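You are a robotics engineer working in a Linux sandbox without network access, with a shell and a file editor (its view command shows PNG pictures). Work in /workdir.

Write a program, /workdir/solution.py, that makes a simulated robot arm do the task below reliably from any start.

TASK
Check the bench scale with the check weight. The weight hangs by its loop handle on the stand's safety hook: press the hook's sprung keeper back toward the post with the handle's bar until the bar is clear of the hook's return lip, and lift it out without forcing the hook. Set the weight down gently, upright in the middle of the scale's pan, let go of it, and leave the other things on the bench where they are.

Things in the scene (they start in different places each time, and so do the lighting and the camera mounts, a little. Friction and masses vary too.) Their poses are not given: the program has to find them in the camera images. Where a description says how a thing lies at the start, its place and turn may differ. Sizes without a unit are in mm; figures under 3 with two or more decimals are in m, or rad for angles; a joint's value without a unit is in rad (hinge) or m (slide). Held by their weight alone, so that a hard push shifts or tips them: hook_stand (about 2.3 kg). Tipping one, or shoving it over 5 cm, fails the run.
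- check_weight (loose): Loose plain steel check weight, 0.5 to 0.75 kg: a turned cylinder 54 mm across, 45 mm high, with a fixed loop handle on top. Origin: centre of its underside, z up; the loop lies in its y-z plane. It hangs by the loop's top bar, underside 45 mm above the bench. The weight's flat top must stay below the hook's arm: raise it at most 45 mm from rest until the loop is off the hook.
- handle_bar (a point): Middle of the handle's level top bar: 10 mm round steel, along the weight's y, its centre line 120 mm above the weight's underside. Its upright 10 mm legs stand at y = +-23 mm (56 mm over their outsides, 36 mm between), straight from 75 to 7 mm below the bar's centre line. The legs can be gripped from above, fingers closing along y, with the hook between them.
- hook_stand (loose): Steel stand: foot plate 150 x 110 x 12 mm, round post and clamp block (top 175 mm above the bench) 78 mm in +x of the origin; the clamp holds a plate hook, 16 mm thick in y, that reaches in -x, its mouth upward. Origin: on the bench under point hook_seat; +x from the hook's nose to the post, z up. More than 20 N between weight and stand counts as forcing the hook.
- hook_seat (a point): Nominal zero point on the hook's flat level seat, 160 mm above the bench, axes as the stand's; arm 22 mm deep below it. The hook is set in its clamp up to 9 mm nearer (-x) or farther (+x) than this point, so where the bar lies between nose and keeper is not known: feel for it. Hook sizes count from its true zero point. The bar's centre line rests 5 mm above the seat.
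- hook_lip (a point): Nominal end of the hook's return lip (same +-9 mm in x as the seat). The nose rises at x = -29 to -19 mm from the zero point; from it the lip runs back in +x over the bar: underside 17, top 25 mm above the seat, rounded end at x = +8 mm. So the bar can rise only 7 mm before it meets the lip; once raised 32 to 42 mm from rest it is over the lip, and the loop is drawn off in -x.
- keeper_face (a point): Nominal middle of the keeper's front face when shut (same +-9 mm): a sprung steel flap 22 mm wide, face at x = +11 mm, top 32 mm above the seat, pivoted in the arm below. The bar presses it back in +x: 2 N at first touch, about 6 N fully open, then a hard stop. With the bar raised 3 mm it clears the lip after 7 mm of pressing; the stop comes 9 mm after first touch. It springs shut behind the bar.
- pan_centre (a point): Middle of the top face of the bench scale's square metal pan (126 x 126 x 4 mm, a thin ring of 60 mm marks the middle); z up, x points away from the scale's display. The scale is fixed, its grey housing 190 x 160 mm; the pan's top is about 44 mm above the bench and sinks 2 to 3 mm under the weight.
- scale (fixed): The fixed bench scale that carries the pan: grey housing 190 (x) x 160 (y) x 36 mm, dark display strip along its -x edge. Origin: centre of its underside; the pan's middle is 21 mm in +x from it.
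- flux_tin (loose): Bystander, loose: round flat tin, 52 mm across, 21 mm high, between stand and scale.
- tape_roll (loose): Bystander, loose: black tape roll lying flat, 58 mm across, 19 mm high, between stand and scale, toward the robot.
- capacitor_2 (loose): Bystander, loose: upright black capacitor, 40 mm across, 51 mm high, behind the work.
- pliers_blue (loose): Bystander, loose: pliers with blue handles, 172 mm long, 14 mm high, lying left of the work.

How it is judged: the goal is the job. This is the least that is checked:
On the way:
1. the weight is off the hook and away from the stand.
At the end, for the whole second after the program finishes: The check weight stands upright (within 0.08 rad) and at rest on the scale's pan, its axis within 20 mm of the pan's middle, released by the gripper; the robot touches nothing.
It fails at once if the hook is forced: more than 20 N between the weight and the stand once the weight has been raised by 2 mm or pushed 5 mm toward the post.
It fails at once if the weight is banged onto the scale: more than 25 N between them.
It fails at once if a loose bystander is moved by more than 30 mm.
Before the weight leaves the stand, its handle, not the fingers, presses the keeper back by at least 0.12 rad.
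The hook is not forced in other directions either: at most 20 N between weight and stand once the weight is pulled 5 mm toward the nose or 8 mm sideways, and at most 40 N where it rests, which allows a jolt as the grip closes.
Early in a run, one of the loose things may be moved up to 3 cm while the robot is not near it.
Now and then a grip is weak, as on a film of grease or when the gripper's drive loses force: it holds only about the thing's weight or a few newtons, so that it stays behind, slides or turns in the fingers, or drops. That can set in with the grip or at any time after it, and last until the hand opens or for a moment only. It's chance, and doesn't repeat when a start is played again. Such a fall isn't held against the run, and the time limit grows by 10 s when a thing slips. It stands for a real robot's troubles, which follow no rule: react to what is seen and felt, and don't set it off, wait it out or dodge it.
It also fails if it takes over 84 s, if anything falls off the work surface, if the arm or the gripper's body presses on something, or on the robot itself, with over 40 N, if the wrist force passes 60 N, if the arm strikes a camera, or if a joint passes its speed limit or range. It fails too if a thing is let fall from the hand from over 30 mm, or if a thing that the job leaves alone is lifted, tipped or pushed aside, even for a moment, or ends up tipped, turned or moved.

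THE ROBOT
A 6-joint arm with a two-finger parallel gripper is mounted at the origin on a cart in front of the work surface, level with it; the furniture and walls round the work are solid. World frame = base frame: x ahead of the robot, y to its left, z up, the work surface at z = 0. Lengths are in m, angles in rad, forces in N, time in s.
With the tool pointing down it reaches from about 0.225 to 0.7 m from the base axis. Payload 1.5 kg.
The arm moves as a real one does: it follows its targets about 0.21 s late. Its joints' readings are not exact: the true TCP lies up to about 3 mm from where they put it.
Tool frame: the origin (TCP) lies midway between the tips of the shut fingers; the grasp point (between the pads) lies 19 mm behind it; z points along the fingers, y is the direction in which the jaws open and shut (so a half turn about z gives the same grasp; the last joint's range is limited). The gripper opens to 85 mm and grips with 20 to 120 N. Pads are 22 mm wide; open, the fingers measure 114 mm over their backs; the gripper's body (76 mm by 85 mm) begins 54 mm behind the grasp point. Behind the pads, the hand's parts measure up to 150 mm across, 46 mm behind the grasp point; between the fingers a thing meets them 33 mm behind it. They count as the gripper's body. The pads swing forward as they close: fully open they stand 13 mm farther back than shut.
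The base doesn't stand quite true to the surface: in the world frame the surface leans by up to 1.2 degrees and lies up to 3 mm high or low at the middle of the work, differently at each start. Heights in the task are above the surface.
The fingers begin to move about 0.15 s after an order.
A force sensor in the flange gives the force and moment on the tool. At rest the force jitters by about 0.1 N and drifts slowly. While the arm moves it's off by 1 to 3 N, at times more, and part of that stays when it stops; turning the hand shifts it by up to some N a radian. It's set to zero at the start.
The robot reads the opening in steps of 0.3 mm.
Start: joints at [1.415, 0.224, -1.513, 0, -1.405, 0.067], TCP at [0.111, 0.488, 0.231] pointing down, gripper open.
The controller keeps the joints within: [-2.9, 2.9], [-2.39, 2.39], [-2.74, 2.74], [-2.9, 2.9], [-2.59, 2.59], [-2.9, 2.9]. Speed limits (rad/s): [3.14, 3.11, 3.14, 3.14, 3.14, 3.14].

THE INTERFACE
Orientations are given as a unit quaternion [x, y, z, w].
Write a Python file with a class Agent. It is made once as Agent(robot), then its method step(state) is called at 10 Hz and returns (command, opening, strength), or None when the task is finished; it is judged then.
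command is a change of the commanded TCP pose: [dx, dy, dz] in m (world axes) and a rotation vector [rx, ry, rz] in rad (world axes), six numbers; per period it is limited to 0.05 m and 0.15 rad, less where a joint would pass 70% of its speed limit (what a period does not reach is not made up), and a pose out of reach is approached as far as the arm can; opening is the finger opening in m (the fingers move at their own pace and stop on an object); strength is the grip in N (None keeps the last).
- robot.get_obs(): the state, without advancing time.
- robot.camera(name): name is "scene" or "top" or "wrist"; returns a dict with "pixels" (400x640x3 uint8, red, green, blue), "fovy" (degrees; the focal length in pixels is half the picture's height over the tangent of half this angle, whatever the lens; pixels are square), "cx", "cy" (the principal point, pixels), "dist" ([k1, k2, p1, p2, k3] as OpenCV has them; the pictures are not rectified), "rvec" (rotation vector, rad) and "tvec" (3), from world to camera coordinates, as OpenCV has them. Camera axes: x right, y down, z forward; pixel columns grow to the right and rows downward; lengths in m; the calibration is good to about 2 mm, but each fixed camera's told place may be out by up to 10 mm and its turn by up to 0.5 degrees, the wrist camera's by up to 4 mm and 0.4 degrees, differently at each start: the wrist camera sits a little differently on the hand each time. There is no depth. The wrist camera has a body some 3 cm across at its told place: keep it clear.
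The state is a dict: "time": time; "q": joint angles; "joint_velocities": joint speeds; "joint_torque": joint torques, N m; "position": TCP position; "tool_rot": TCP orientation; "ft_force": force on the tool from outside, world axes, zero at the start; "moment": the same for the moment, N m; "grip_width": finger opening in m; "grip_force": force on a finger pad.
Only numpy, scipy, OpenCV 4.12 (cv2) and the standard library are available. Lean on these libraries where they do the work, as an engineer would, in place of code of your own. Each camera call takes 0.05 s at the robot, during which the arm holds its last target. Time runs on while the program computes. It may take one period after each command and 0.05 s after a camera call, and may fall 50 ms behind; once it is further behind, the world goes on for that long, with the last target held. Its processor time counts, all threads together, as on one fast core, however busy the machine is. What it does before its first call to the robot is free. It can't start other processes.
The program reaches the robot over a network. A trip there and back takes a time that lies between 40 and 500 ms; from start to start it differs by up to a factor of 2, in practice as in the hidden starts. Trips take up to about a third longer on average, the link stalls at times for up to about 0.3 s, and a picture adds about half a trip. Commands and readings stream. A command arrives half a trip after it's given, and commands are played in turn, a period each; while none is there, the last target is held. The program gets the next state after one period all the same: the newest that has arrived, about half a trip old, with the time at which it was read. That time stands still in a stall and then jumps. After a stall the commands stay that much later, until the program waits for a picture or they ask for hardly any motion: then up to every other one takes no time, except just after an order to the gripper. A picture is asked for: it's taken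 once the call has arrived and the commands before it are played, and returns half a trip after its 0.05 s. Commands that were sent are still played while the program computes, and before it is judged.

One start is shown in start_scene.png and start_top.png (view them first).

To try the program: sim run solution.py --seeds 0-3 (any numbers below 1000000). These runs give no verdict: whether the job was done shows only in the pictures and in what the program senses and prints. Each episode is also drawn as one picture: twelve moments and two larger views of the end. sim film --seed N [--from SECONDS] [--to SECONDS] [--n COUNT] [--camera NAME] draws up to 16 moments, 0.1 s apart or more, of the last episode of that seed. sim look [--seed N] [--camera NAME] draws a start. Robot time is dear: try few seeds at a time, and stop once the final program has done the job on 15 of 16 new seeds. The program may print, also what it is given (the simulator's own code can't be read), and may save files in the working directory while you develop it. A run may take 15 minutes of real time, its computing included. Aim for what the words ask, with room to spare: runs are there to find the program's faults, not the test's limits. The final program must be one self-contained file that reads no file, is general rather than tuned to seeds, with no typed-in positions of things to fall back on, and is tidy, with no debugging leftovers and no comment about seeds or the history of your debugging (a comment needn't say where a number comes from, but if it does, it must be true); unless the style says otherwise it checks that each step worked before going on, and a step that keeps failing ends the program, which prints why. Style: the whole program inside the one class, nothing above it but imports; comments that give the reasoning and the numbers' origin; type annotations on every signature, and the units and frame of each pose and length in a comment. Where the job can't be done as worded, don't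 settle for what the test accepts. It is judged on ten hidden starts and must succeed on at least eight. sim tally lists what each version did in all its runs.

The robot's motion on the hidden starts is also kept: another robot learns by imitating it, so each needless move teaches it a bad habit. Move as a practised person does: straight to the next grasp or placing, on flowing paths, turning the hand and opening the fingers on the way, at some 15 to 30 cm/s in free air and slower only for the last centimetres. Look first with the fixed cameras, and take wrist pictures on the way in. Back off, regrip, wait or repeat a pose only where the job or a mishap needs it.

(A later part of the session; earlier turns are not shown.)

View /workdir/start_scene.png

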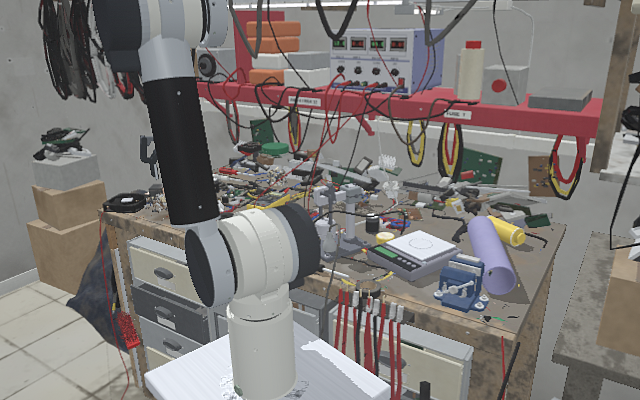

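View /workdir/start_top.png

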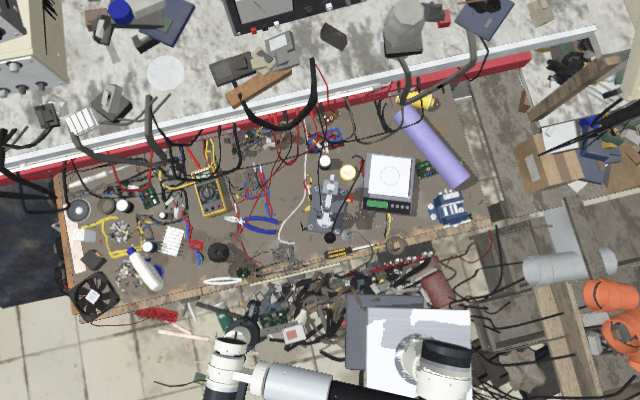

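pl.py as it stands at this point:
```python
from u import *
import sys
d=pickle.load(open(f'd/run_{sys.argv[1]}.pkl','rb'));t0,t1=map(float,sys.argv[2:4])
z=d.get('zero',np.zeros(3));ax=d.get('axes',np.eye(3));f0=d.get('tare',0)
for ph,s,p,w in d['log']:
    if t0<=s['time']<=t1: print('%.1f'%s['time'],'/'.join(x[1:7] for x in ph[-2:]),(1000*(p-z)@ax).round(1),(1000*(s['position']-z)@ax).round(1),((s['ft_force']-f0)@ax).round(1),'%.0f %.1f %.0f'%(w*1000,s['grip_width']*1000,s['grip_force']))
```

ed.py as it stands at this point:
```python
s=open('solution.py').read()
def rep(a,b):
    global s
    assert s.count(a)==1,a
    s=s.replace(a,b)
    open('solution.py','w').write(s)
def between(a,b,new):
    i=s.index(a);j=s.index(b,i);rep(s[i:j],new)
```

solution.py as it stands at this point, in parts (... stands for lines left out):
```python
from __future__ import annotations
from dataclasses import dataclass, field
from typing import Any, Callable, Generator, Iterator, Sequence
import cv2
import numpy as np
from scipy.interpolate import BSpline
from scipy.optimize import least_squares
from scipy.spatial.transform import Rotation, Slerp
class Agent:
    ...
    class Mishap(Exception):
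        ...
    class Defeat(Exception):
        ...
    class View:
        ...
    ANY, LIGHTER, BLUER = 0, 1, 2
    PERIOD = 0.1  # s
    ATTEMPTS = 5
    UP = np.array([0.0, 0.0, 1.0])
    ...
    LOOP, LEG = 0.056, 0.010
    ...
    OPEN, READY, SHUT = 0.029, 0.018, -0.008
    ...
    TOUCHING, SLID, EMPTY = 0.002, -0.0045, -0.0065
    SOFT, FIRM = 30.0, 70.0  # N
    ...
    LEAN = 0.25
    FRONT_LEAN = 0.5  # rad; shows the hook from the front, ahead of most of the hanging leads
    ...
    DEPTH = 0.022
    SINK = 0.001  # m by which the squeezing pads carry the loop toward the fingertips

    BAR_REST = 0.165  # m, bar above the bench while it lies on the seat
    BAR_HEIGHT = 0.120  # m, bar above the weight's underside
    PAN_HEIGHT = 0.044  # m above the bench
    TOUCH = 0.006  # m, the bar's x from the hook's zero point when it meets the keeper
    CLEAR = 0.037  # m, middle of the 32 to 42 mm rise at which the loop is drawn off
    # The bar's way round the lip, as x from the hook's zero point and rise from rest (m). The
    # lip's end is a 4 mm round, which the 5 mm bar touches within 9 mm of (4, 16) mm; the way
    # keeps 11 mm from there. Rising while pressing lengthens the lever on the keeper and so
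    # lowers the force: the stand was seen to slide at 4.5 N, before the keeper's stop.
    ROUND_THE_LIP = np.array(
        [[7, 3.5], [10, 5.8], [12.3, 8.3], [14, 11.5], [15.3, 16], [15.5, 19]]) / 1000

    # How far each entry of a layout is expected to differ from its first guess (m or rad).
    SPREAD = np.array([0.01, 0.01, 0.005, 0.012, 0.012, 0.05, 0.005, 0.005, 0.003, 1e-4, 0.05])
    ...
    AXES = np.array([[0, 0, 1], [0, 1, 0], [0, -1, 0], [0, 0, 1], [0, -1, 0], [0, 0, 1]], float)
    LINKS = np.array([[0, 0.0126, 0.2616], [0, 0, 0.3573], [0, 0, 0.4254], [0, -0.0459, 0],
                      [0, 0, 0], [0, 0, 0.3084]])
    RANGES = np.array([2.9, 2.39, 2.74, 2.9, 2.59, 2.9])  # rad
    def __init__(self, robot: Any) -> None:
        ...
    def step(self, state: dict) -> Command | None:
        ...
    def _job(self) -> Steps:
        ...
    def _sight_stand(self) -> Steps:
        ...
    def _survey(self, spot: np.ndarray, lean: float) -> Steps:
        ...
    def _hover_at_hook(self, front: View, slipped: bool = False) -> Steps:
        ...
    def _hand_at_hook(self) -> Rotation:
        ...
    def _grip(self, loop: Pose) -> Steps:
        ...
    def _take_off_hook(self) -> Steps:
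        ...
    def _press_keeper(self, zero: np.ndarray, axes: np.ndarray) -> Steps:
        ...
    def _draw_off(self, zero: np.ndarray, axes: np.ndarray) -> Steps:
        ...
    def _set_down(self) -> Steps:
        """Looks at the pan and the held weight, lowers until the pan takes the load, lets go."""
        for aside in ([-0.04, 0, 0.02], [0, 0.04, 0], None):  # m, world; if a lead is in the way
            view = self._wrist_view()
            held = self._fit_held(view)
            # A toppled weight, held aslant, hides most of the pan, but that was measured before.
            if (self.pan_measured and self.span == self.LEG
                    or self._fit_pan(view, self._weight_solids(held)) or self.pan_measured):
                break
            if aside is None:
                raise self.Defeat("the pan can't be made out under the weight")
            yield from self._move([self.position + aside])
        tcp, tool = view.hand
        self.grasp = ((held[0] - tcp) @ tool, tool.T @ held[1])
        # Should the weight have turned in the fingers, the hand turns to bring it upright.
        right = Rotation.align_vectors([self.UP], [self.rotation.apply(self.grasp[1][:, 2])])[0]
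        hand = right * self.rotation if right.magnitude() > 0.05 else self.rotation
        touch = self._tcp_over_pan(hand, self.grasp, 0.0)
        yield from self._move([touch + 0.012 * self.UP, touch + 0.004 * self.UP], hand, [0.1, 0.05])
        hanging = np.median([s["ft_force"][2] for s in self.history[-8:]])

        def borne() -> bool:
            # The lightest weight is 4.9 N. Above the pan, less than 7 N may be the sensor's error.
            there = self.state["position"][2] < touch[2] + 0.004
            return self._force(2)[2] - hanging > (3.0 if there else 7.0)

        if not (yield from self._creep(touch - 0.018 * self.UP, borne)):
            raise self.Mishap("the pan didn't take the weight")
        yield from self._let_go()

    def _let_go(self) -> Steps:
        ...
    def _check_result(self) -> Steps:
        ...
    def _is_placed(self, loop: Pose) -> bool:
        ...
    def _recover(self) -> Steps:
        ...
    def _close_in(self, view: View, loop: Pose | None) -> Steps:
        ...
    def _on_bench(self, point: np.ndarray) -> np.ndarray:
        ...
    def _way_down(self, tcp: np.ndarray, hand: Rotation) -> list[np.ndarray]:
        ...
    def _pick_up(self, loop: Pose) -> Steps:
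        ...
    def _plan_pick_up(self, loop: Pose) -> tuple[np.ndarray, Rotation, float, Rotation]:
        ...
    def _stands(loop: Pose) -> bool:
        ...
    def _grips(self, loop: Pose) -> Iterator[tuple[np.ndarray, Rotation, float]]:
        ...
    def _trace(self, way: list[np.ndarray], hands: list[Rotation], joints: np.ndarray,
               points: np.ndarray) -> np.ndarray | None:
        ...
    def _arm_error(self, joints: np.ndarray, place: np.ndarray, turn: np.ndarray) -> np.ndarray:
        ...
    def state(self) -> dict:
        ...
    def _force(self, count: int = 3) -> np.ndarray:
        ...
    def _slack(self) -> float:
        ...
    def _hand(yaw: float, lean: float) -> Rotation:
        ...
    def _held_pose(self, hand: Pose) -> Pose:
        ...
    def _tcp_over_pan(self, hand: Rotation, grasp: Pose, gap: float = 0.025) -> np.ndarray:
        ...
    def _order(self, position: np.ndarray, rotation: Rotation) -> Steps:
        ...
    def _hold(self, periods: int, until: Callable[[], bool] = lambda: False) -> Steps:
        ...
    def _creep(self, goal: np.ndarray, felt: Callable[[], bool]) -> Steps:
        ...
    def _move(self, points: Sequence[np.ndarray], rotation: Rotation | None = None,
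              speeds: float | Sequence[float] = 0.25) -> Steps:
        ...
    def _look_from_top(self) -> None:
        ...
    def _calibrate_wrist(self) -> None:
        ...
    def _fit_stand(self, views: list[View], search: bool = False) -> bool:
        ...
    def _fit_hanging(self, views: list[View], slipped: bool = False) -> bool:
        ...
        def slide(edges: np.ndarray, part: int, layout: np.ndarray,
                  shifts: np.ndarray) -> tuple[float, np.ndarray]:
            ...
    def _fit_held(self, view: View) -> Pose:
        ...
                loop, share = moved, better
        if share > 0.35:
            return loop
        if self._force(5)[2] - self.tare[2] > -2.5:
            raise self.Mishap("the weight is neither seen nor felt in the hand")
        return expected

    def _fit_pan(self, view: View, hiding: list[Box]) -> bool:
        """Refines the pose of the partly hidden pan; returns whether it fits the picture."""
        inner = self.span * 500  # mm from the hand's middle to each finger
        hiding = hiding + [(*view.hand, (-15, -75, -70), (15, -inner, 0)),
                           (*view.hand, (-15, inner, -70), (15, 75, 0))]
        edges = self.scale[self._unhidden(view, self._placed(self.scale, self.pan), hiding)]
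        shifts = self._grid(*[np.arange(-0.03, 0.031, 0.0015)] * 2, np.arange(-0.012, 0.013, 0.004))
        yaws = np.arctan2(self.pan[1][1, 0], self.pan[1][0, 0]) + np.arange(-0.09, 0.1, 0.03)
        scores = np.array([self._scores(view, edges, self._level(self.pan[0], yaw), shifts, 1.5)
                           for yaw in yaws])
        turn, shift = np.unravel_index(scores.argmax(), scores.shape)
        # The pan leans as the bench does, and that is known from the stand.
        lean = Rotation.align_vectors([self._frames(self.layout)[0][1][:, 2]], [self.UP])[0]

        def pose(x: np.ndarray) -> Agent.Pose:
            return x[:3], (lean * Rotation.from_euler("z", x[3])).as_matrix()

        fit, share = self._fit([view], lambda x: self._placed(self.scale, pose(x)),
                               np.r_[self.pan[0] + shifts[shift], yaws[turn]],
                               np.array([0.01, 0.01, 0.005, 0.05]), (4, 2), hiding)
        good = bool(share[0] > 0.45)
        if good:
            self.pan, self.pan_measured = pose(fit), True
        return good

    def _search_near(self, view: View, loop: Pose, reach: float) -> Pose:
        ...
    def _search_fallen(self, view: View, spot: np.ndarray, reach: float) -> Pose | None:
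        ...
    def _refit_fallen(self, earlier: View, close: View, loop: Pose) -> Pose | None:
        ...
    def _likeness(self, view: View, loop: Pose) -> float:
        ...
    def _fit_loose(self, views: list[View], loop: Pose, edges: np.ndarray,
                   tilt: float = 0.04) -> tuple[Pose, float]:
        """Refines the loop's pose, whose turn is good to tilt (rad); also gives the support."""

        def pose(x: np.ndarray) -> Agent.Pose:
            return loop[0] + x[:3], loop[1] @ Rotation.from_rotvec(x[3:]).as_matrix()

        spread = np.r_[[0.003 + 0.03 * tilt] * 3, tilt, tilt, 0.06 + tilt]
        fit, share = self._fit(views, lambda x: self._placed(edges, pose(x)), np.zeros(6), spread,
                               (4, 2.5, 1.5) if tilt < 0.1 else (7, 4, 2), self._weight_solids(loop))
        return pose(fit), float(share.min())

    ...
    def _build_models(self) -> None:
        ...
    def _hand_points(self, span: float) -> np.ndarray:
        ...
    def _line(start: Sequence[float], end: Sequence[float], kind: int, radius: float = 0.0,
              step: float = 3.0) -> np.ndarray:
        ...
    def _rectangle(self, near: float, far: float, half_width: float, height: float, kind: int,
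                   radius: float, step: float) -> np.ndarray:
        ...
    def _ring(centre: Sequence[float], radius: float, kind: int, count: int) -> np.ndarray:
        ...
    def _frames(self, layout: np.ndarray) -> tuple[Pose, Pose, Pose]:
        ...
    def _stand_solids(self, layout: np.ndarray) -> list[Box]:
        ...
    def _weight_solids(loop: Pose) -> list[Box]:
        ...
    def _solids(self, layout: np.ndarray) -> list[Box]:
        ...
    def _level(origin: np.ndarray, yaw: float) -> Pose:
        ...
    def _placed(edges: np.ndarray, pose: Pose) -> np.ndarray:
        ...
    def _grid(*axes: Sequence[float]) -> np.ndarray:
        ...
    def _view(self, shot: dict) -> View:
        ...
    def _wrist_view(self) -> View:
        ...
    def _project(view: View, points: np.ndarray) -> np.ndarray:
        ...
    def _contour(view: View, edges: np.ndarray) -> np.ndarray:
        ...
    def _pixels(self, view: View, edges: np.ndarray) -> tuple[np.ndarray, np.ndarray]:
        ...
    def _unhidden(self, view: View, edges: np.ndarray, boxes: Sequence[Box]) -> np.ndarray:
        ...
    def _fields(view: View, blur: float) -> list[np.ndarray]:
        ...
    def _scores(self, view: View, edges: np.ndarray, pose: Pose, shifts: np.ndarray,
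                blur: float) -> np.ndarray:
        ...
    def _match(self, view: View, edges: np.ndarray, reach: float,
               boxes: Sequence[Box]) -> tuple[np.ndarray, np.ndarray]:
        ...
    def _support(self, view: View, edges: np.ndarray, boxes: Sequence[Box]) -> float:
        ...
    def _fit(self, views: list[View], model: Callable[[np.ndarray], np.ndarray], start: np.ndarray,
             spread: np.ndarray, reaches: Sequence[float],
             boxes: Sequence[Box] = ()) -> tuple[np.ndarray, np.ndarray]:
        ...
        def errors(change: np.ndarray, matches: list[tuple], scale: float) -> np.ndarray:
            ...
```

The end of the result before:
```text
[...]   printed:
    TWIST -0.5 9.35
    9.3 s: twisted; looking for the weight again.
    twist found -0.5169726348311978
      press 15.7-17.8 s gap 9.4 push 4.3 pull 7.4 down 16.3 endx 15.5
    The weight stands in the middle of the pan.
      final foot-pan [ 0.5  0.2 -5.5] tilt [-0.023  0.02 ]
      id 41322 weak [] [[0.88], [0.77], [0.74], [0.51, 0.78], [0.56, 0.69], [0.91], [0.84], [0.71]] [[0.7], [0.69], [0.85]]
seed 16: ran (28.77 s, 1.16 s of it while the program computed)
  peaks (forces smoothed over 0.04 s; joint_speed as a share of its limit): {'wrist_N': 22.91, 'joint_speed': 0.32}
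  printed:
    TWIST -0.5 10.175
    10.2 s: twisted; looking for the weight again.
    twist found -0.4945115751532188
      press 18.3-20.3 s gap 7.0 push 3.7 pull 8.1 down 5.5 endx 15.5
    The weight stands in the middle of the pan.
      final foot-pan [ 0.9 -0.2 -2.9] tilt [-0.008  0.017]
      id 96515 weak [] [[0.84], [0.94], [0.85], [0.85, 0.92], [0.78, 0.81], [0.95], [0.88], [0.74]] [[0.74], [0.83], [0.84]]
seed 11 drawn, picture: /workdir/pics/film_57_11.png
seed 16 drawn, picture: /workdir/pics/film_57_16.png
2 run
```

```bash
cd /workdir && python pl.py 96515 8 21; python pl.py 41322 13 16
```

View /workdir/pics/film_57_16.png

```text
8.1 press_/move [-0.7 -0.8  4.9] [-1.3 -0.   3.3] [ 0.1 -1.5 -7.8] -8 52.7 76
8.2 press_/move [-0.7 -1.   4.8] [-0.9 -0.3  4.6] [-0.2 -1.6 -7.9] -8 52.7 76
8.3 press_/move [-0.8 -1.1  4.6] [-0.7 -0.2  5.3] [ 0.2 -1.1 -7.7] -8 52.7 76
8.4 press_/move [-0.8 -1.3  4.5] [-0.4 -0.3  5.9] [-0.3 -1.7 -7.6] -8 52.7 76
8.5 press_/move [-0.9 -1.4  4.4] [-0.1 -0.4  6.4] [-0.8 -0.3 -8.1] -8 52.7 76
8.6 press_/move [-0.9 -1.6  4.2] [ 0.3 -0.5  6.9] [-0.6 -1.  -7.7] -8 52.7 76
8.7 press_/move [-0.9 -1.7  4.1] [ 0.6 -0.6  7.5] [-0.6 -1.  -7.6] -8 52.7 76
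8.8 press_/move [-1.  -1.9  4. ] [ 0.9 -0.7  7.8] [ -0.3  -1.8 -13.7] -8 52.7 76
8.9 press_/move [-1.  -2.1  3.9] [ 1.  -0.6  8. ] [  0.4  -1.2 -20.6] -8 52.7 77
9.0 press_/move [-1.1 -2.2  3.7] [ 0.8 -0.6  8.1] [  1.1  -1.4 -24.2] -8 52.7 77
9.1 press_/move [-1.1 -2.4  3.6] [ 0.6 -0.5  8.4] [  1.6  -0.2 -25.1] -8 52.7 77
9.2 press_/move [-1.1 -2.5  3.5] [ 0.5 -0.7  8.8] [  0.7  -0.4 -22.7] -8 52.7 77
9.3 press_/move [-1.2 -2.7  3.3] [-0.1 -0.8  8.4] [ -0.9  -0.7 -21. ] -8 52.7 77
9.4 press_/move [-1.2 -2.7  3.3] [-0.4 -1.   8. ] [ -0.9   0.5 -16.5] -8 52.7 78
9.5 press_/move [-1.2 -2.7  2.1] [-0.5 -1.3  7.9] [  0.4   0.  -12.6] -8 52.7 78
9.6 press_/move [-1.2 -2.7  0.5] [-0.7 -1.7  7.8] [ 0.  -0.4 -8.6] -8 52.7 79
9.7 press_/move [-1.2 -2.7 -0.7] [-0.8 -1.9  7.8] [-0.5 -0.1 -8.9] -8 52.7 79
9.8 press_/hold [-1.2 -2.7 -0.7] [-0.8 -1.9  7.8] [-1.1  0.5 -7.1] -8 52.7 79
9.9 press_/hold [-1.2 -2.7 -0.7] [-0.7 -1.9  6.9] [-1.6  0.6 -5.8] -8 52.7 79
10.0 press_/hold [-1.2 -2.7 -0.7] [-1.  -2.1  4.8] [-1.5  0.7 -6.4] -8 52.7 79
10.1 press_/hold [-1.2 -2.7 -0.7] [-1.3 -2.4  3. ] [-1.2  1.1 -7.1] -8 52.7 79
10.2 let_go/hold [-1.2 -2.7 -0.7] [-1.4 -2.6  1.9] [-0.8  0.7 -7.1] 29 52.7 79
10.3 let_go/hold [-1.2 -2.7 -0.7] [-1.  -2.5  1.5] [-2.6  0.9 -6.9] 29 52.7 79
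10.4 let_go/hold [-1.2 -2.7 -0.7] [-0.4 -2.4  1.4] [-2.6  1.3 -6.6] 29 52.7 79
10.5 let_go/hold [-1.2 -2.7 -0.7] [-0.1 -2.4  1.4] [-2.2  1.8 -6.6] 29 52.7 79
10.6 let_go/hold [-1.2 -2.7 -0.7] [ 0.1 -2.4  1.4] [-2.   1.3 -5.9] 29 55.2 9
10.7 survey/move [-1.7 -2.5  1.4] [ 1.2 -2.8  1.8] [ 0.2 -0.3 -1.1] 29 69.4 0
10.8 survey/move [-3.2 -1.8  7.8] [ 1.1 -2.8  1.7] [ 0.3 -0.3 -0.7] 29 82.6 0
10.9 survey/move [-5.7 -0.8 18.2] [ 0.4 -2.9  1. ] [-0.1  0.4 -0.2] 29 85.0 0
11.0 survey/move [-9.4  0.5 32.4] [ 0.1 -2.9  0.7] [-0.5  0.2 -0.4] 29 85.0 0
11.1 survey/move [-14.6   1.7  49.8] [-0.3 -2.9  0.3] [-0.2 -0.  -0.7] 29 85.0 0
11.2 survey/move [-21.2   2.4  68.5] [-1.6 -3.  -0.3] [ 0.6  0.2 -1.9] 29 85.0 0
11.3 survey/move [-28.6   2.   84.6] [-3.3 -2.9  4.8] [ 0.3 -0.6 -2. ] 29 85.0 0
11.4 survey/move [-35.5   0.8  95.3] [-5.6 -2.  15.8] [-0.2  0.9 -2.6] 29 85.0 0
11.5 survey/move [-41.2  -1.  101.1] [-8.7 -0.7 29.6] [ 1.1 -0.1 -2.9] 29 85.0 0
11.6 survey/move [-45.4  -2.8 103.6] [-13.3   1.2  45.5] [ 1.3 -0.6 -1.6] 29 85.0 0
11.7 survey/move [-48.   -4.  104.4] [-19.    4.1  62.7] [-0.1 -0.9 -2. ] 29 85.0 0
11.8 survey/move [-48.9  -4.5 104.5] [-25.7   5.   78.6] [ 1.6 -1.6 -1.7] 29 85.0 0
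11.9 hover_/move [-48.3  -4.3 103.8] [-32.4   4.2  90.6] [ 1.7 -0.9 -1.4] 29 85.0 0
12.6 hover_/move [-46.7  -3.9 101.7] [-48.6  -3.7 105. ] [ 0.5 -0.7 -2. ] 29 85.0 0
12.7 hover_/move [-43.9  -3.2  98.3] [-48.7  -4.  105. ] [ 0.9 -0.8 -2. ] 29 85.0 0
12.8 hover_/move [-40.   -2.1  93.4] [-48.7  -4.2 105. ] [ 0.8 -1.3 -2.1] 29 85.0 0
12.9 hover_/move [-35.1  -0.8  87.3] [-48.7  -4.2 105. ] [ 1.  -0.6 -1.7] 29 85.0 0
13.0 hover_/move [-30.    0.5  81. ] [-48.7  -4.8 104.9] [ 0.6 -0.7 -1.4] 29 85.0 0
13.1 hover_/move [-25.1   1.8  74.9] [-47.8  -5.8 102.7] [-0.3 -1.6 -2.1] 29 85.0 0
13.2 hover_/move [-21.2   2.8  70. ] [-45.4  -5.4  99.7] [ 0.3 -2.  -1.1] 29 85.0 0
13.3 hover_/move [-18.4   3.5  66.5] [-41.8  -4.4  95.4] [-0.3 -1.  -2.2] 29 85.0 0
13.4 hover_/move [-16.7   4.   64.4] [-37.4  -3.1  90.1] [-0.2 -1.2 -1.7] 29 85.0 0
13.5 hover_/move [-16.2   4.1  63.7] [-32.4  -1.7  84.1] [-0.2 -1.4 -2.1] 29 85.0 0
13.6 take_o/move [-15.6   3.9  61.2] [-27.5  -0.4  78.2] [ 0.  -0.9 -0.6] 18 85.0 0
14.4 take_o/move [-13.9   3.1  53.8] [-16.1   4.3  64.4] [-0.3 -0.3 -1.1] 18 85.0 0
14.5 take_o/move [-11.9   2.1  44.9] [-16.1   4.4  64.3] [-0.4 -0.  -1.3] 18 85.0 0
14.6 take_o/move [-9.8  1.1 35.9] [-16.1   4.4  64.3] [-0.5 -0.1 -1.3] 18 85.0 0
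14.7 take_o/move [-7.8  0.2 26.9] [-16.1   4.3  64. ] [ 0.  -0.3 -1. ] 18 82.6 0
14.8 take_o/move [-5.7 -0.8 17.9] [-16.1   4.3  62.1] [-0.6 -0.5 -0.3] 18 73.9 0
14.9 take_o/move [-3.7 -1.8  8.9] [-12.2   4.7  58.4] [-0.3 -0.3 -0.3] 18 73.9 0
15.0 take_o/move [-2.  -2.6  1.5] [-10.5   5.   49.9] [ 0.2 -0.1 -1.1] 18 73.9 0
15.1 take_o/move [-1.4 -2.8 -1. ] [-9.5  4.1 39.7] [-1.1 -0.3 -0.2] 18 73.9 0
15.2 take_o/hold [-1.4 -2.8 -1. ] [-7.8  2.3 30.3] [-0.7  0.  -0.7] 18 73.9 0
15.3 grip/hold [-1.4 -2.8 -1. ] [-5.8  0.6 21.3] [-0.3  0.1 -0.6] -8 73.9 0
15.4 grip/hold [-1.4 -2.8 -1. ] [-4.  -0.8 12.5] [-0.4 -0.4 -1.3] -8 73.9 0
15.5 grip/hold [-1.4 -2.8 -1. ] [-2.8 -1.8  5.3] [-0.2 -0.6 -0.5] -8 73.9 0
15.6 grip/hold [-1.4 -2.8 -1. ] [-2.  -2.3  1.5] [0.2 0.1 0. ] -8 73.9 0
15.7 grip/hold [-1.4 -2.8 -1. ] [-1.5 -2.5  0.4] [0. 0. 0.] -8 71.5 0
15.8 take_o/move [-1.4 -2.8 -0.9] [-1.2 -2.6  0.1] [-0.2  0.2 -0.2] -8 57.6 0
15.9 take_o/move [-1.3 -2.6 -0.4] [-0.8 -2.8  0.5] [-2.1  0.4  8.9] -8 54.5 31
16.0 take_o/move [-1.2 -2.3  0.3] [-0.8 -2.8  0.5] [-3.4  0.9  9.4] -8 54.5 31
16.1 take_o/move [-1.  -1.9  1.3] [-0.8 -2.8  0.5] [-2.8  0.5  9. ] -8 54.5 31
16.2 take_o/move [-0.7 -1.4  2.5] [-0.8 -2.8  0.5] [-3.   0.8  9.1] -8 54.5 31
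16.3 take_o/move [-0.5 -0.9  3.7] [-0.5 -3.1  0.5] [-3.5  3.   7.9] -8 54.5 31
16.4 take_o/move [-0.3 -0.5  4.7] [-0.  -3.3  0.4] [-4.5  2.2 14.4] -8 54.5 31
16.5 take_o/move [-0.1 -0.2  5.4] [ 0.6 -3.3  0.3] [-3.1  0.8 12.8] -8 54.5 31
16.6 take_o/move [-0.  -0.1  5.9] [ 0.8 -3.1  0.4] [ 0.9 -0.2  6.9] -8 54.5 31
16.7 take_o/move [-0. -0.  6.] [ 0.5 -2.8  0.5] [ 1.4 -0.6  3.2] -8 54.5 31
16.8 take_o/hold [-0. -0.  6.] [-0.2 -2.4  0.5] [ 1.2 -1.3  1.9] -8 54.5 31
16.9 take_o/hold [-0. -0.  6.] [-0.9 -2.1  0.5] [ 1.5 -1.4  2.2] -8 54.5 31
17.0 take_o/hold [-0. -0.  6.] [-1.3 -1.9  0.4] [ 2.4 -1.1  4.4] -8 54.5 32
17.1 take_o/hold [-0. -0.  6.] [-1.6 -1.8  0.4] [ 1.6 -0.6  5.5] -8 54.5 32
17.2 take_o/hold [-0. -0.  6.] [-1.6 -1.7  0.4] [ 0.5 -1.3  5.1] -8 54.5 32
17.3 take_o/hold [-0. -0.  6.] [-1.5 -1.6  0.4] [-0.2 -1.   5.2] -8 54.5 32
17.4 take_o/hold [-0. -0.  6.] [-1.5 -1.6  0.4] [-0.1 -1.1  5.2] -8 54.5 32
17.5 take_o/hold [-0. -0.  6.] [-1.5 -1.6  0.4] [-0.2 -1.2  5.4] -8 54.5 32
17.6 take_o/hold [-0. -0.  6.] [-1.5 -1.6  0.4] [-0.1 -1.4  5. ] -8 54.5 32
17.7 take_o/hold [-0. -0.  6.] [-1.5 -1.6  0.4] [-0.2 -1.6  5. ] -8 54.5 32
17.8 take_o/move [1.  0.  6.8] [-1.5 -1.6  0.4] [-0.2 -1.5  5. ] -8 54.5 32
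17.9 take_o/move [ 2.  -0.   7.5] [-1.5 -1.6  0.4] [ 0.  -1.6  4.9] -8 54.5 32
18.0 take_o/hold [ 2.  -0.   7.5] [-1.5 -1.6  0.4] [-0.1 -1.6  5.2] -8 54.5 32
18.1 take_o/hold [ 2.  -0.   7.5] [-1.5 -1.6  0.4] [-0.2 -1.5  5.2] -8 54.5 32
18.2 take_o/hold [ 2.  -0.   7.5] [-1.4 -1.6  0.5] [-1.3 -1.6  1.5] -8 54.5 31
18.3 press_/press_ [4.  0.  3.2] [-1.6 -0.8  1. ] [ 0.3 -1.6 -7.3] -8 54.1 33
18.4 press_/press_ [ 6.  -0.   3.4] [-0.5 -0.4  3.1] [ 0.  -1.1 -6.9] -8 54.1 33
18.5 press_/press_ [ 7.8 -0.   4.1] [ 1.  -0.2  4.9] [ 0.4 -1.3 -6.6] -8 54.1 33
18.6 press_/press_ [ 9.4 -0.   5.3] [ 1.4 -0.1  5.6] [-0.6 -1.4 -6.9] -8 52.7 76
18.7 press_/press_ [10.1 -0.   5.9] [1.7 0.  6. ] [-0.3 -1.6 -7.5] -8 52.7 76
18.8 press_/press_ [10.4  0.   6.2] [2.9 0.1 7.3] [-0.7 -1.3 -7. ] -8 52.7 76
18.9 press_/press_ [10.4 -0.   6.2] [5.  0.1 7.4] [-0.2 -0.6 -7.2] -8 52.7 76
19.0 press_/press_ [11.8 -0.   7.7] [6.9 0.1 6.3] [-2.8 -0.9 -7.3] -8 52.7 76
19.1 press_/press_ [12.7  0.   9.1] [9.  0.1 6.1] [-3.7 -1.2 -6.5] -8 52.7 76
19.2 press_/press_ [13.4 -0.  10.4] [10.3  0.1  6.5] [-3.2 -1.1 -7.4] -8 52.7 76
19.3 press_/press_ [13.5 -0.  10.5] [10.4  0.1  6.6] [-3.5 -1.  -7.5] -8 52.7 76
19.4 press_/press_ [13.7 -0.  10.9] [10.7  0.1  7. ] [-3.3 -0.8 -7.1] -8 52.7 76
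19.5 press_/press_ [14.2 -0.  12.1] [11.6  0.1  8. ] [-3.2 -1.4 -7.7] -8 52.7 76
19.6 press_/press_ [14.7  0.  13.8] [12.6  0.   9.3] [-3.1 -1.4 -7.7] -8 52.7 76
19.7 press_/press_ [15.  -0.  15.1] [13.3  0.  10.4] [-3.1 -1.7 -7.5] -8 52.7 76
19.8 press_/press_ [15.2  0.  15.6] [13.6  0.  10.9] [-2.8 -1.4 -7.4] -8 52.7 76
19.9 press_/press_ [15.3 -0.  16.2] [13.7  0.  11.5] [-2.9 -1.3 -7.6] -8 52.7 76
20.0 press_/press_ [15.4 -0.  17.4] [14.1 -0.  12.5] [-2.1 -1.2 -8.1] -8 52.7 76
20.1 press_/press_ [15.5 -0.  18.8] [14.7 -0.  13.9] [-2.2 -1.5 -7.2] -8 52.7 76
20.2 press_/press_ [15.5 -0.  19. ] [15.1 -0.1 15.1] [-3.  -1.4 -7.4] -8 52.7 76
20.3 draw_o/move [15.8  0.  21.8] [15.3 -0.1 15.8] [-2.7 -1.4 -7.2] -8 52.7 76
20.4 draw_o/move [16.1  0.  26.6] [15.4 -0.1 16.4] [-2.6 -1.6 -7.4] -8 52.7 76
20.5 draw_o/move [16.1  0.  31.5] [15.4 -0.1 17.1] [-2.2 -1.7 -7.7] -8 52.7 76
20.6 draw_o/move [13.3  0.  35.1] [15.5 -0.1 17.7] [-2.5 -2.  -7.8] -8 52.7 76
20.7 draw_o/move [ 8.   0.  36.3] [15.4 -0.1 18.4] [-2.2 -1.6 -7.7] -8 52.7 76
20.8 draw_o/move [ 1.9 -0.  36.9] [15.4 -0.1 19.9] [-2.8 -1.7 -7.7] -8 52.7 76
20.9 draw_o/move [-5. -0. 37.] [15.8 -0.2 23.6] [-1.5 -1.6 -7.1] -8 52.7 76
13.3 take_o/move [-15.5   2.7  53.5] [-17.5   4.   63.9] [-0.4  0.1 -0.5] 18 85.0 0
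13.4 take_o/move [-13.6   1.8  44.5] [-17.5   4.   63.8] [-0.4  0.2 -0.5] 18 85.0 0
13.4 take_o/move [-11.7   0.9  35.6] [-17.5   3.9  63.6] [-0.1  0.6 -0.4] 18 85.0 0
13.6 take_o/move [-9.8 -0.1 26.6] [-17.5   3.4  62.4] [-1.1 -0.5 -0.2] 18 74.3 0
13.7 take_o/move [-7.9 -1.  17.7] [-14.    4.   59.1] [ 0.2 -1.   0.4] 18 73.9 0
13.8 take_o/move [-6.  -1.9  8.8] [-13.1   3.4  50.3] [-0.7 -0.1  0.3] 18 73.9 0
13.9 take_o/move [-4.4 -2.7  1.5] [-12.4   2.6  40.4] [ 0.4 -0.  -0.7] 18 73.9 0
14.0 take_o/move [-3.9 -2.9 -1. ] [-10.6   1.3  31.3] [ 0.4 -0.4 -0.5] 18 73.9 0
14.1 take_o/hold [-3.9 -2.9 -1. ] [-8.6  0.1 22.4] [-0.4 -0.2  0.5] 18 73.9 0
14.2 grip/hold [-3.9 -2.9 -1. ] [-6.8 -1.  13.6] [-0.5 -0.6 -0.2] -8 73.9 0
14.2 grip/hold [-3.9 -2.9 -1. ] [-5.6 -1.8  6.7] [ 0.3 -0.  -0. ] -8 73.9 0
14.3 grip/hold [-3.9 -2.9 -1. ] [-4.7 -2.4  2.1] [-0.3  0.  -0.9] -8 73.9 0
14.5 grip/hold [-3.9 -2.9 -1. ] [-4.1 -2.6  0.5] [-0.1 -0.7  0.1] -8 73.6 0
14.6 grip/hold [-3.9 -2.9 -1. ] [-3.8 -2.6  0.1] [-0.2 -1.1  0.3] -8 60.0 0
14.7 take_o/move [-3.9 -2.9 -0.9] [-3.3 -2.7  0.4] [-1.8  0.6 10.8] -8 54.5 30
14.8 take_o/move [-3.8 -2.7 -0.4] [-3.2 -2.7  0.4] [-1.8  0.4 10.9] -8 54.5 30
14.8 take_o/move [-3.7 -2.4  0.3] [-3.2 -2.7  0.4] [-2.9  0.7 11.5] -8 54.5 30
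14.9 take_o/move [-3.4 -2.   1.3] [-3.2 -2.7  0.4] [-1.9  0.3 11. ] -8 54.5 30
15.1 take_o/move [-3.2 -1.5  2.5] [-2.8 -2.9  0.4] [-3.   1.3  9.4] -8 54.5 30
15.2 take_o/move [-2.9 -1.   3.7] [-1.9 -3.4  0.3] [-3.2  1.3 16.3] -8 54.5 31
15.3 take_o/move [-2.7 -0.5  4.7] [-1.4 -3.3  0.4] [-0.1 -0.3  9.9] -8 54.5 30
15.4 take_o/move [-2.6 -0.2  5.4] [-1.7 -3.   0.4] [ 1.  -0.2  5.1] -8 54.1 31
15.5 take_o/move [-2.5 -0.1  5.9] [-2.5 -2.7  0.5] [ 0.1 -0.9  0. ] -8 54.1 31
15.6 take_o/move [-2.4 -0.   6. ] [-3.4 -2.4  0.6] [ 0.6 -0.6 -4.2] -8 54.1 32
15.7 press_/press_ [-0.5 -0.   3.1] [-4.2 -2.2  0.8] [ 1.  -0.8 -5.7] -8 54.1 33
15.8 press_/press_ [ 1.5 -0.   3.2] [-4.2 -2.   1.4] [-0.5 -2.5 -5.5] -8 54.1 33
15.9 press_/press_ [3.5 0.  3.3] [-4.3 -1.9  1.7] [-0.  -1.8 -4.8] -8 52.7 76
16.0 press_/press_ [5.5 0.  3.4] [-4.2 -1.7  1.5] [ 0.1 -1.2 -5.7] -8 52.7 76
```

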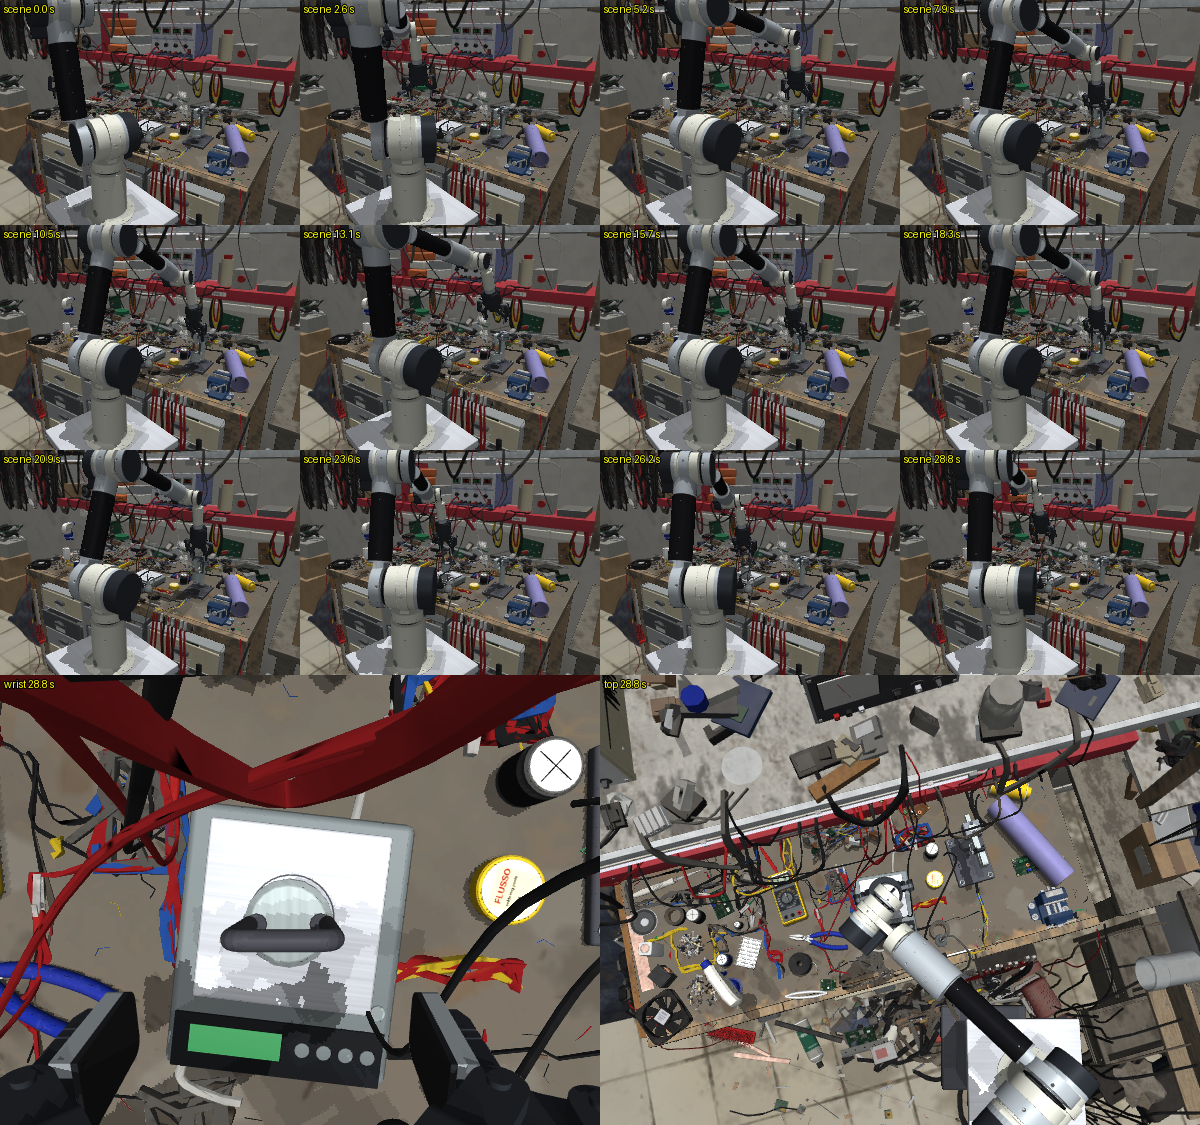

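```bash
cd /workdir && awk 'length>100{print FILENAME":"NR": "length": "$0}' solution.py; python -m pyflakes solution.py 2>&1|head; python - <<'E'
import ast,re
s=open('solution.py').read();t=ast.parse(s)
for n in ast.walk(t):
    if isinstance(n,ast.FunctionDef):
        if n.returns is None or any(a.annotation is None and a.arg!='self' for a in n.args.args): print('unannotated',n.name)
        if len(re.findall(r'\b'+n.name+r'\b',s))<2: print('unused',n.name)
for c in set(re.findall(r'\b[A-Z][A-Z_]{2,}\b',s))|set(re.findall(r'self\.(\w+)',s)):
    if len(re.findall(r'\b'+c+r'\b',s))<2: print('once',c)
E
```

```text
solution.py:755: 101:         poses = [(pivot + turn.apply(loop[0] - pivot), turn.as_matrix() @ loop[1]) for turn in turns]
solution.py:757: 103:         scores = np.array([self._scores(view, self.weight[seen], pose, shifts, 1.5) for pose in poses])
solution.py:778: 101:                 pose = (spot + (floor + 0.025) * self.UP + rot.apply([0, 0, 0.097]), rot.as_matrix())
solution.py:804: 103:         """How far (0 to 1) the picture shows colourless steel there, the loop darker than the body."""
solution.py:823: 101:                                (4, 2.5, 1.5) if tilt < 0.1 else (7, 4, 2), self._weight_solids(loop))
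solution.py:897: 102:         return np.vstack([self._grid(*[np.linspace(a, b, 2 + int(abs(b - a) / 15)) for a, b in block])
solution.py:938: 101:                 (*hook, (-28, -7.5, 139), (120, 7.5, 159)), (*hook, (-28, -7.5, 177), (7, 7.5, 184)),
solution.py:1072: 102:         vertex = offsets[2:-2] + (before - after) / 4 / np.minimum(before - 2 * middle + after, -1e-9)
unused __init__
once INTER_LINEAR
```

```bash
cd /workdir && python - <<'E' &&
from ed import rep
rep("poses = [(pivot + turn.apply(loop[0] - pivot), turn.as_matrix() @ loop[1]) for turn in turns]","poses = [(pivot + t.apply(loop[0] - pivot), t.as_matrix() @ loop[1]) for t in turns]")
rep("scores = np.array([self._scores(view, self.weight[seen], pose, shifts, 1.5) for pose in poses])","scores = np.array([self._scores(view, self.weight[seen], p, shifts, 1.5) for p in poses])")
rep("""                pose = (spot + (floor + 0.025) * self.UP + rot.apply([0, 0, 0.097]), rot.as_matrix())
""","""                bar = spot + (floor + 0.025) * self.UP + rot.apply([0, 0, 0.097])
                pose = (bar, rot.as_matrix())
""")
rep("How far (0 to 1) the picture shows colourless steel there, the loop darker than the body.","How far (0 to 1) the picture shows grey steel there, the loop darker than the body.")
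rep("""        fit, share = self._fit(views, lambda x: self._placed(edges, pose(x)), np.zeros(6), spread,
                               (4, 2.5, 1.5) if tilt < 0.1 else (7, 4, 2), self._weight_solids(loop))
""","""        reaches = (4, 2.5, 1.5) if tilt < 0.1 else (7, 4, 2)
        fit, share = self._fit(views, lambda x: self._placed(edges, pose(x)), np.zeros(6), spread,
                               reaches, self._weight_solids(loop))
""")
rep("""        return np.vstack([self._grid(*[np.linspace(a, b, 2 + int(abs(b - a) / 15)) for a, b in block])
                          for block in blocks]) / 1000
""","""        ticks = [[np.linspace(a, b, 2 + int(abs(b - a) / 15)) for a, b in box] for box in blocks]
        return np.vstack([self._grid(*axes) for axes in ticks]) / 1000
""")
rep("""                (*hook, (-28, -7.5, 139), (120, 7.5, 159)), (*hook, (-28, -7.5, 177), (7, 7.5, 184)),
""","""                (*hook, (-28, -7.5, 139), (120, 7.5, 159)),
                (*hook, (-28, -7.5, 177), (7, 7.5, 184)),
""")
rep("""        vertex = offsets[2:-2] + (before - after) / 4 / np.minimum(before - 2 * middle + after, -1e-9)
""","""        curvature = np.minimum(before - 2 * middle + after, -1e-9)
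        vertex = offsets[2:-2] + (before - after) / 4 / curvature
""")
rep("""            if (self.pan_measured and self.span == self.LEG
                    or self._fit_pan(view, self._weight_solids(held)) or self.pan_measured):
                break
""","""            if self.span != self.LEG or not self.pan_measured:
                self._fit_pan(view, self._weight_solids(held))
            if self.pan_measured:
                break
""")
rep('''    def _fit_pan(self, view: View, hiding: list[Box]) -> bool:
        """Refines the pose of the partly hidden pan; returns whether it fits the picture."""''','''    def _fit_pan(self, view: View, hiding: list[Box]) -> None:
        """Refines the pose of the partly hidden pan, provided that it fits the picture."""''')
rep("""        good = bool(share[0] > 0.45)
        if good:
            self.pan, self.pan_measured = pose(fit), True
        return good
""","""        if share[0] > 0.45:
            self.pan, self.pan_measured = pose(fit), True
""")
rep("""    # lip's end is a 4 mm round, which the 5 mm bar touches within 9 mm of (4, 16) mm; the way
    # keeps 11 mm from there.""","""    # lip's end is a 4 mm round, which the 10 mm bar touches within 9 mm of (4, 16) mm; the way
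    # keeps 11 mm from there.""")
E
awk 'length>100' solution.py; sim run solution.py --seeds 100-107
```

```text
seed 100: ran (17.92 s, 0.64 s of it while the program computed)
  peaks (forces smoothed over 0.04 s; joint_speed as a share of its limit): {'wrist_N': 7.98, 'joint_speed': 0.18}
  printed:
    The weight stands in the middle of the pan.
seed 101: ran (18.97 s, 0.59 s of it while the program computed)
  peaks (forces smoothed over 0.04 s; joint_speed as a share of its limit): {'wrist_N': 7.62, 'joint_speed': 0.28}
  printed:
    The weight stands in the middle of the pan.
seed 102: ran (19.46 s, 0.6 s of it while the program computed)
  peaks (forces smoothed over 0.04 s; joint_speed as a share of its limit): {'wrist_N': 7.57, 'joint_speed': 0.27}
  printed:
    The weight stands in the middle of the pan.
seed 103: ran (19.09 s, 0.62 s of it while the program computed)
  peaks (forces smoothed over 0.04 s; joint_speed as a share of its limit): {'wrist_N': 8.21, 'joint_speed': 0.25}
  printed:
    The weight stands in the middle of the pan.
seed 104: ran (18.11 s, 0.63 s of it while the program computed)
  peaks (forces smoothed over 0.04 s; joint_speed as a share of its limit): {'wrist_N': 9.13, 'joint_speed': 0.18}
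  printed:
    The weight stands in the middle of the pan.
seed 105: ran (18.26 s, 0.61 s of it while the program computed)
  peaks (forces smoothed over 0.04 s; joint_speed as a share of its limit): {'wrist_N': 11.5, 'joint_speed': 0.16}
  printed:
    The weight stands in the middle of the pan.
seed 106: ran (17.68 s, 0.58 s of it while the program computed)
  peaks (forces smoothed over 0.04 s; joint_speed as a share of its limit): {'wrist_N': 10.13, 'joint_speed': 0.29}
  printed:
    The weight stands in the middle of the pan.
seed 107: ran (16.9 s, 0.67 s of it while the program computed)
  peaks (forces smoothed over 0.04 s; joint_speed as a share of its limit): {'wrist_N': 8.29, 'joint_speed': 0.18}
  printed:
    The weight stands in the middle of the pan.
seed 100 drawn, picture: /workdir/pics/film_65_100.png
seed 101 drawn, picture: /workdir/pics/film_65_101.png
seed 102 drawn, picture: /workdir/pics/film_65_102.png
seed 103 drawn, picture: /workdir/pics/film_65_103.png
seed 104 drawn, picture: /workdir/pics/film_65_104.png
seed 105 drawn, picture: /workdir/pics/film_65_105.png
seed 106 drawn, picture: /workdir/pics/film_65_106.png
seed 107 drawn, picture: /workdir/pics/film_65_107.png
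8 run
```

```bash
cd /workdir && sim run solution.py --seeds 108-115; sim tally | tail -3; python - <<'E'
import cv2,numpy as np,glob
ims=[]
for s in range(100,116):
    im=cv2.imread(sorted(glob.glob(f'pics/film_*_{s}.png'))[-1])[675:,:600]
    im=cv2.resize(im,(400,300),interpolation=cv2.INTER_AREA);cv2.putText(im,str(s),(340,20),0,.6,(0,255,255),2);ims.append(im)
cv2.imwrite('a.png',np.vstack([np.hstack(ims[i:i+4]) for i in range(0,16,4)]))
E
```

View /workdir/a.png

```text
seed 108: ran (20.27 s, 0.62 s of it while the program computed)
  peaks (forces smoothed over 0.04 s; joint_speed as a share of its limit): {'wrist_N': 8.65, 'joint_speed': 0.25}
  printed:
    The weight stands in the middle of the pan.
seed 109: ran (19.2 s, 0.62 s of it while the program computed)
  peaks (forces smoothed over 0.04 s; joint_speed as a share of its limit): {'wrist_N': 11.06, 'joint_speed': 0.19}
  printed:
    The weight stands in the middle of the pan.
seed 110: ran (18.0 s, 0.51 s of it while the program computed)
  peaks (forces smoothed over 0.04 s; joint_speed as a share of its limit): {'wrist_N': 8.41, 'joint_speed': 0.28}
  printed:
    The weight stands in the middle of the pan.
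seed 111: ran (17.82 s, 0.62 s of it while the program computed)
  peaks (forces smoothed over 0.04 s; joint_speed as a share of its limit): {'wrist_N': 7.63, 'joint_speed': 0.24}
  printed:
    The weight stands in the middle of the pan.
seed 112: ran (18.01 s, 0.56 s of it while the program computed)
  peaks (forces smoothed over 0.04 s; joint_speed as a share of its limit): {'wrist_N': 11.36, 'joint_speed': 0.25}
  printed:
    The weight stands in the middle of the pan.
seed 113: ran (17.82 s, 0.56 s of it while the program computed)
  peaks (forces smoothed over 0.04 s; joint_speed as a share of its limit): {'wrist_N': 8.07, 'joint_speed': 0.21}
  printed:
    The weight stands in the middle of the pan.
seed 114: ran (16.8 s, 0.59 s of it while the program computed)
  peaks (forces smoothed over 0.04 s; joint_speed as a share of its limit): {'wrist_N': 8.76, 'joint_speed': 0.29}
  printed:
    The weight stands in the middle of the pan.
seed 115: ran (18.19 s, 0.53 s of it while the program computed)
  peaks (forces smoothed over 0.04 s; joint_speed as a share of its limit): {'wrist_N': 8.15, 'joint_speed': 0.25}
  printed:
    The weight stands in the middle of the pan.
seed 108 drawn, picture: /workdir/pics/film_73_108.png
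seed 109 drawn, picture: /workdir/pics/film_73_109.png
seed 110 drawn, picture: /workdir/pics/film_73_110.png
seed 111 drawn, picture: /workdir/pics/film_73_111.png
seed 112 drawn, picture: /workdir/pics/film_73_112.png
seed 113 drawn, picture: /workdir/pics/film_73_113.png
seed 114 drawn, picture: /workdir/pics/film_73_114.png
seed 115 drawn, picture: /workdir/pics/film_73_115.png
8 run
version 11, dev.py: 6 runs, on seeds 1-5,7; peak wrist force 20 N, highest fall 67 mm, largest shift of a thing to be left alone 37 mm
version 12, dev.py: 2 runs, on seeds 11,16; peak wrist force 23 N, highest fall 0 mm, largest shift of a thing to be left alone 0 mm
version 13, solution.py as it stands: 16 runs, on seeds 100-115; peak wrist force 12 N, highest fall 0 mm, largest shift of a thing to be left alone 0 mm
```

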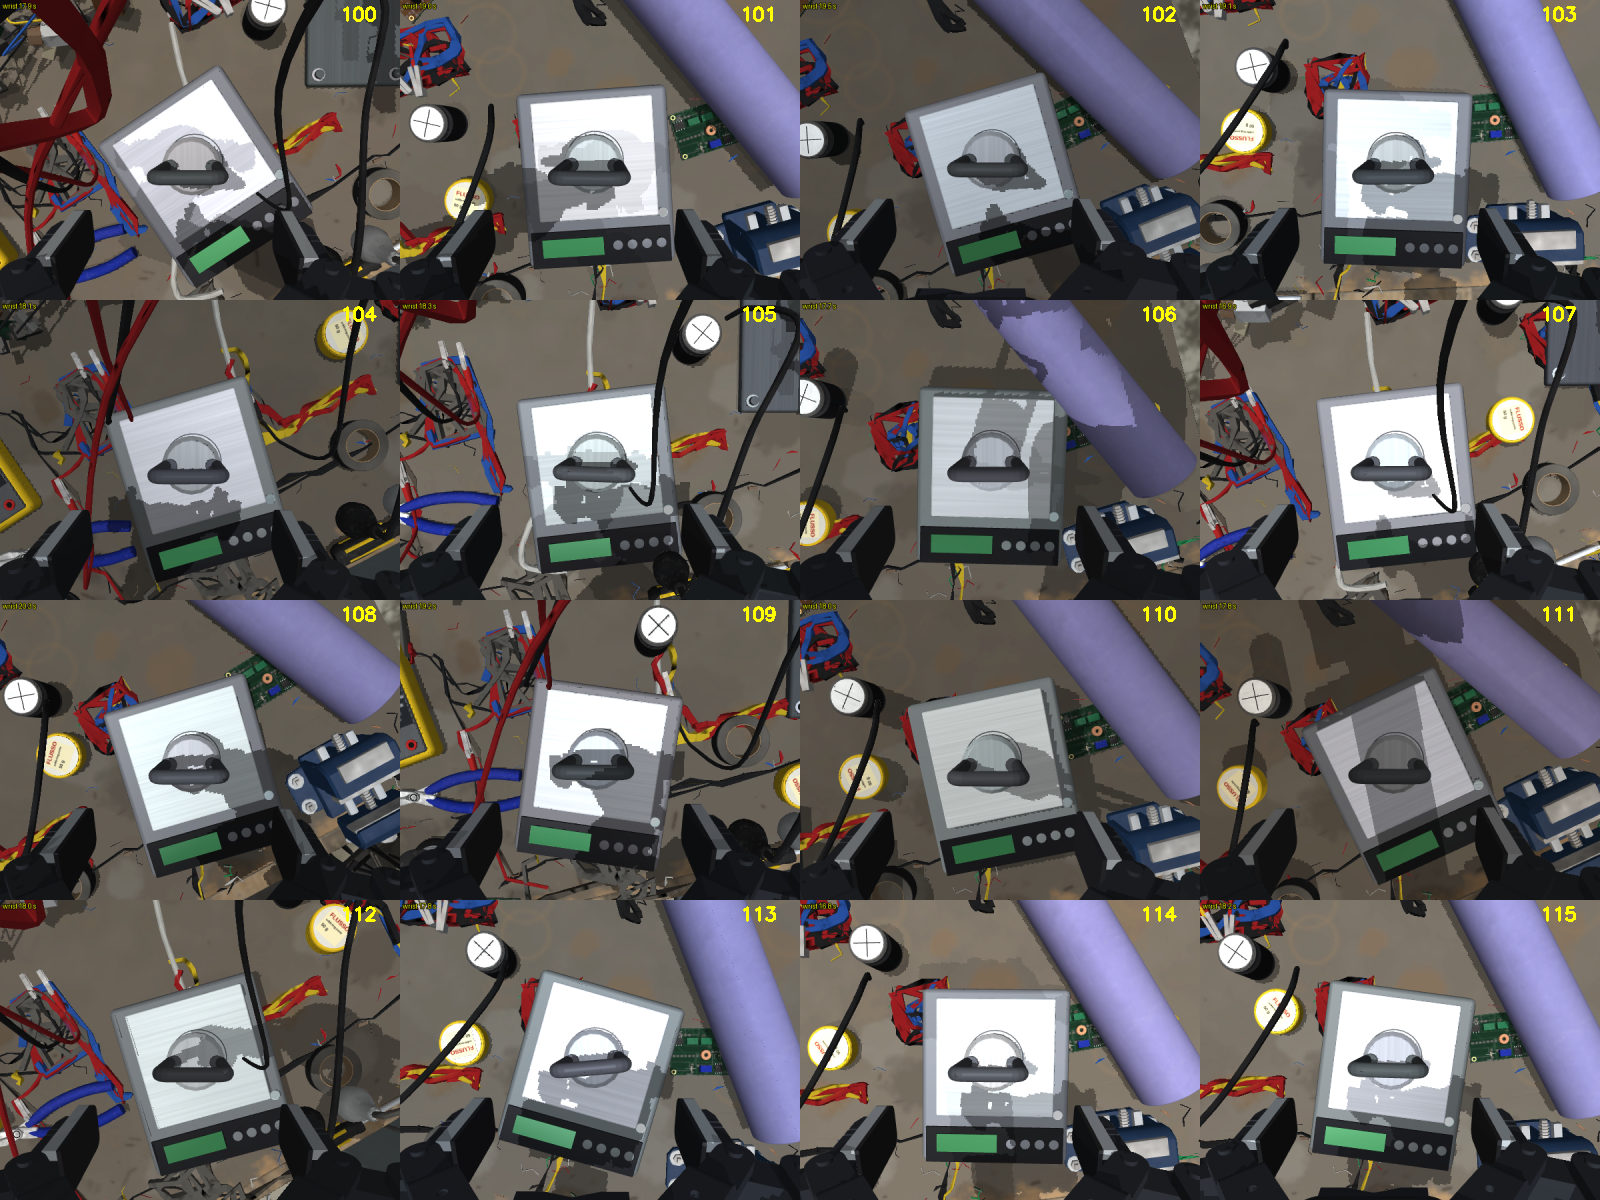

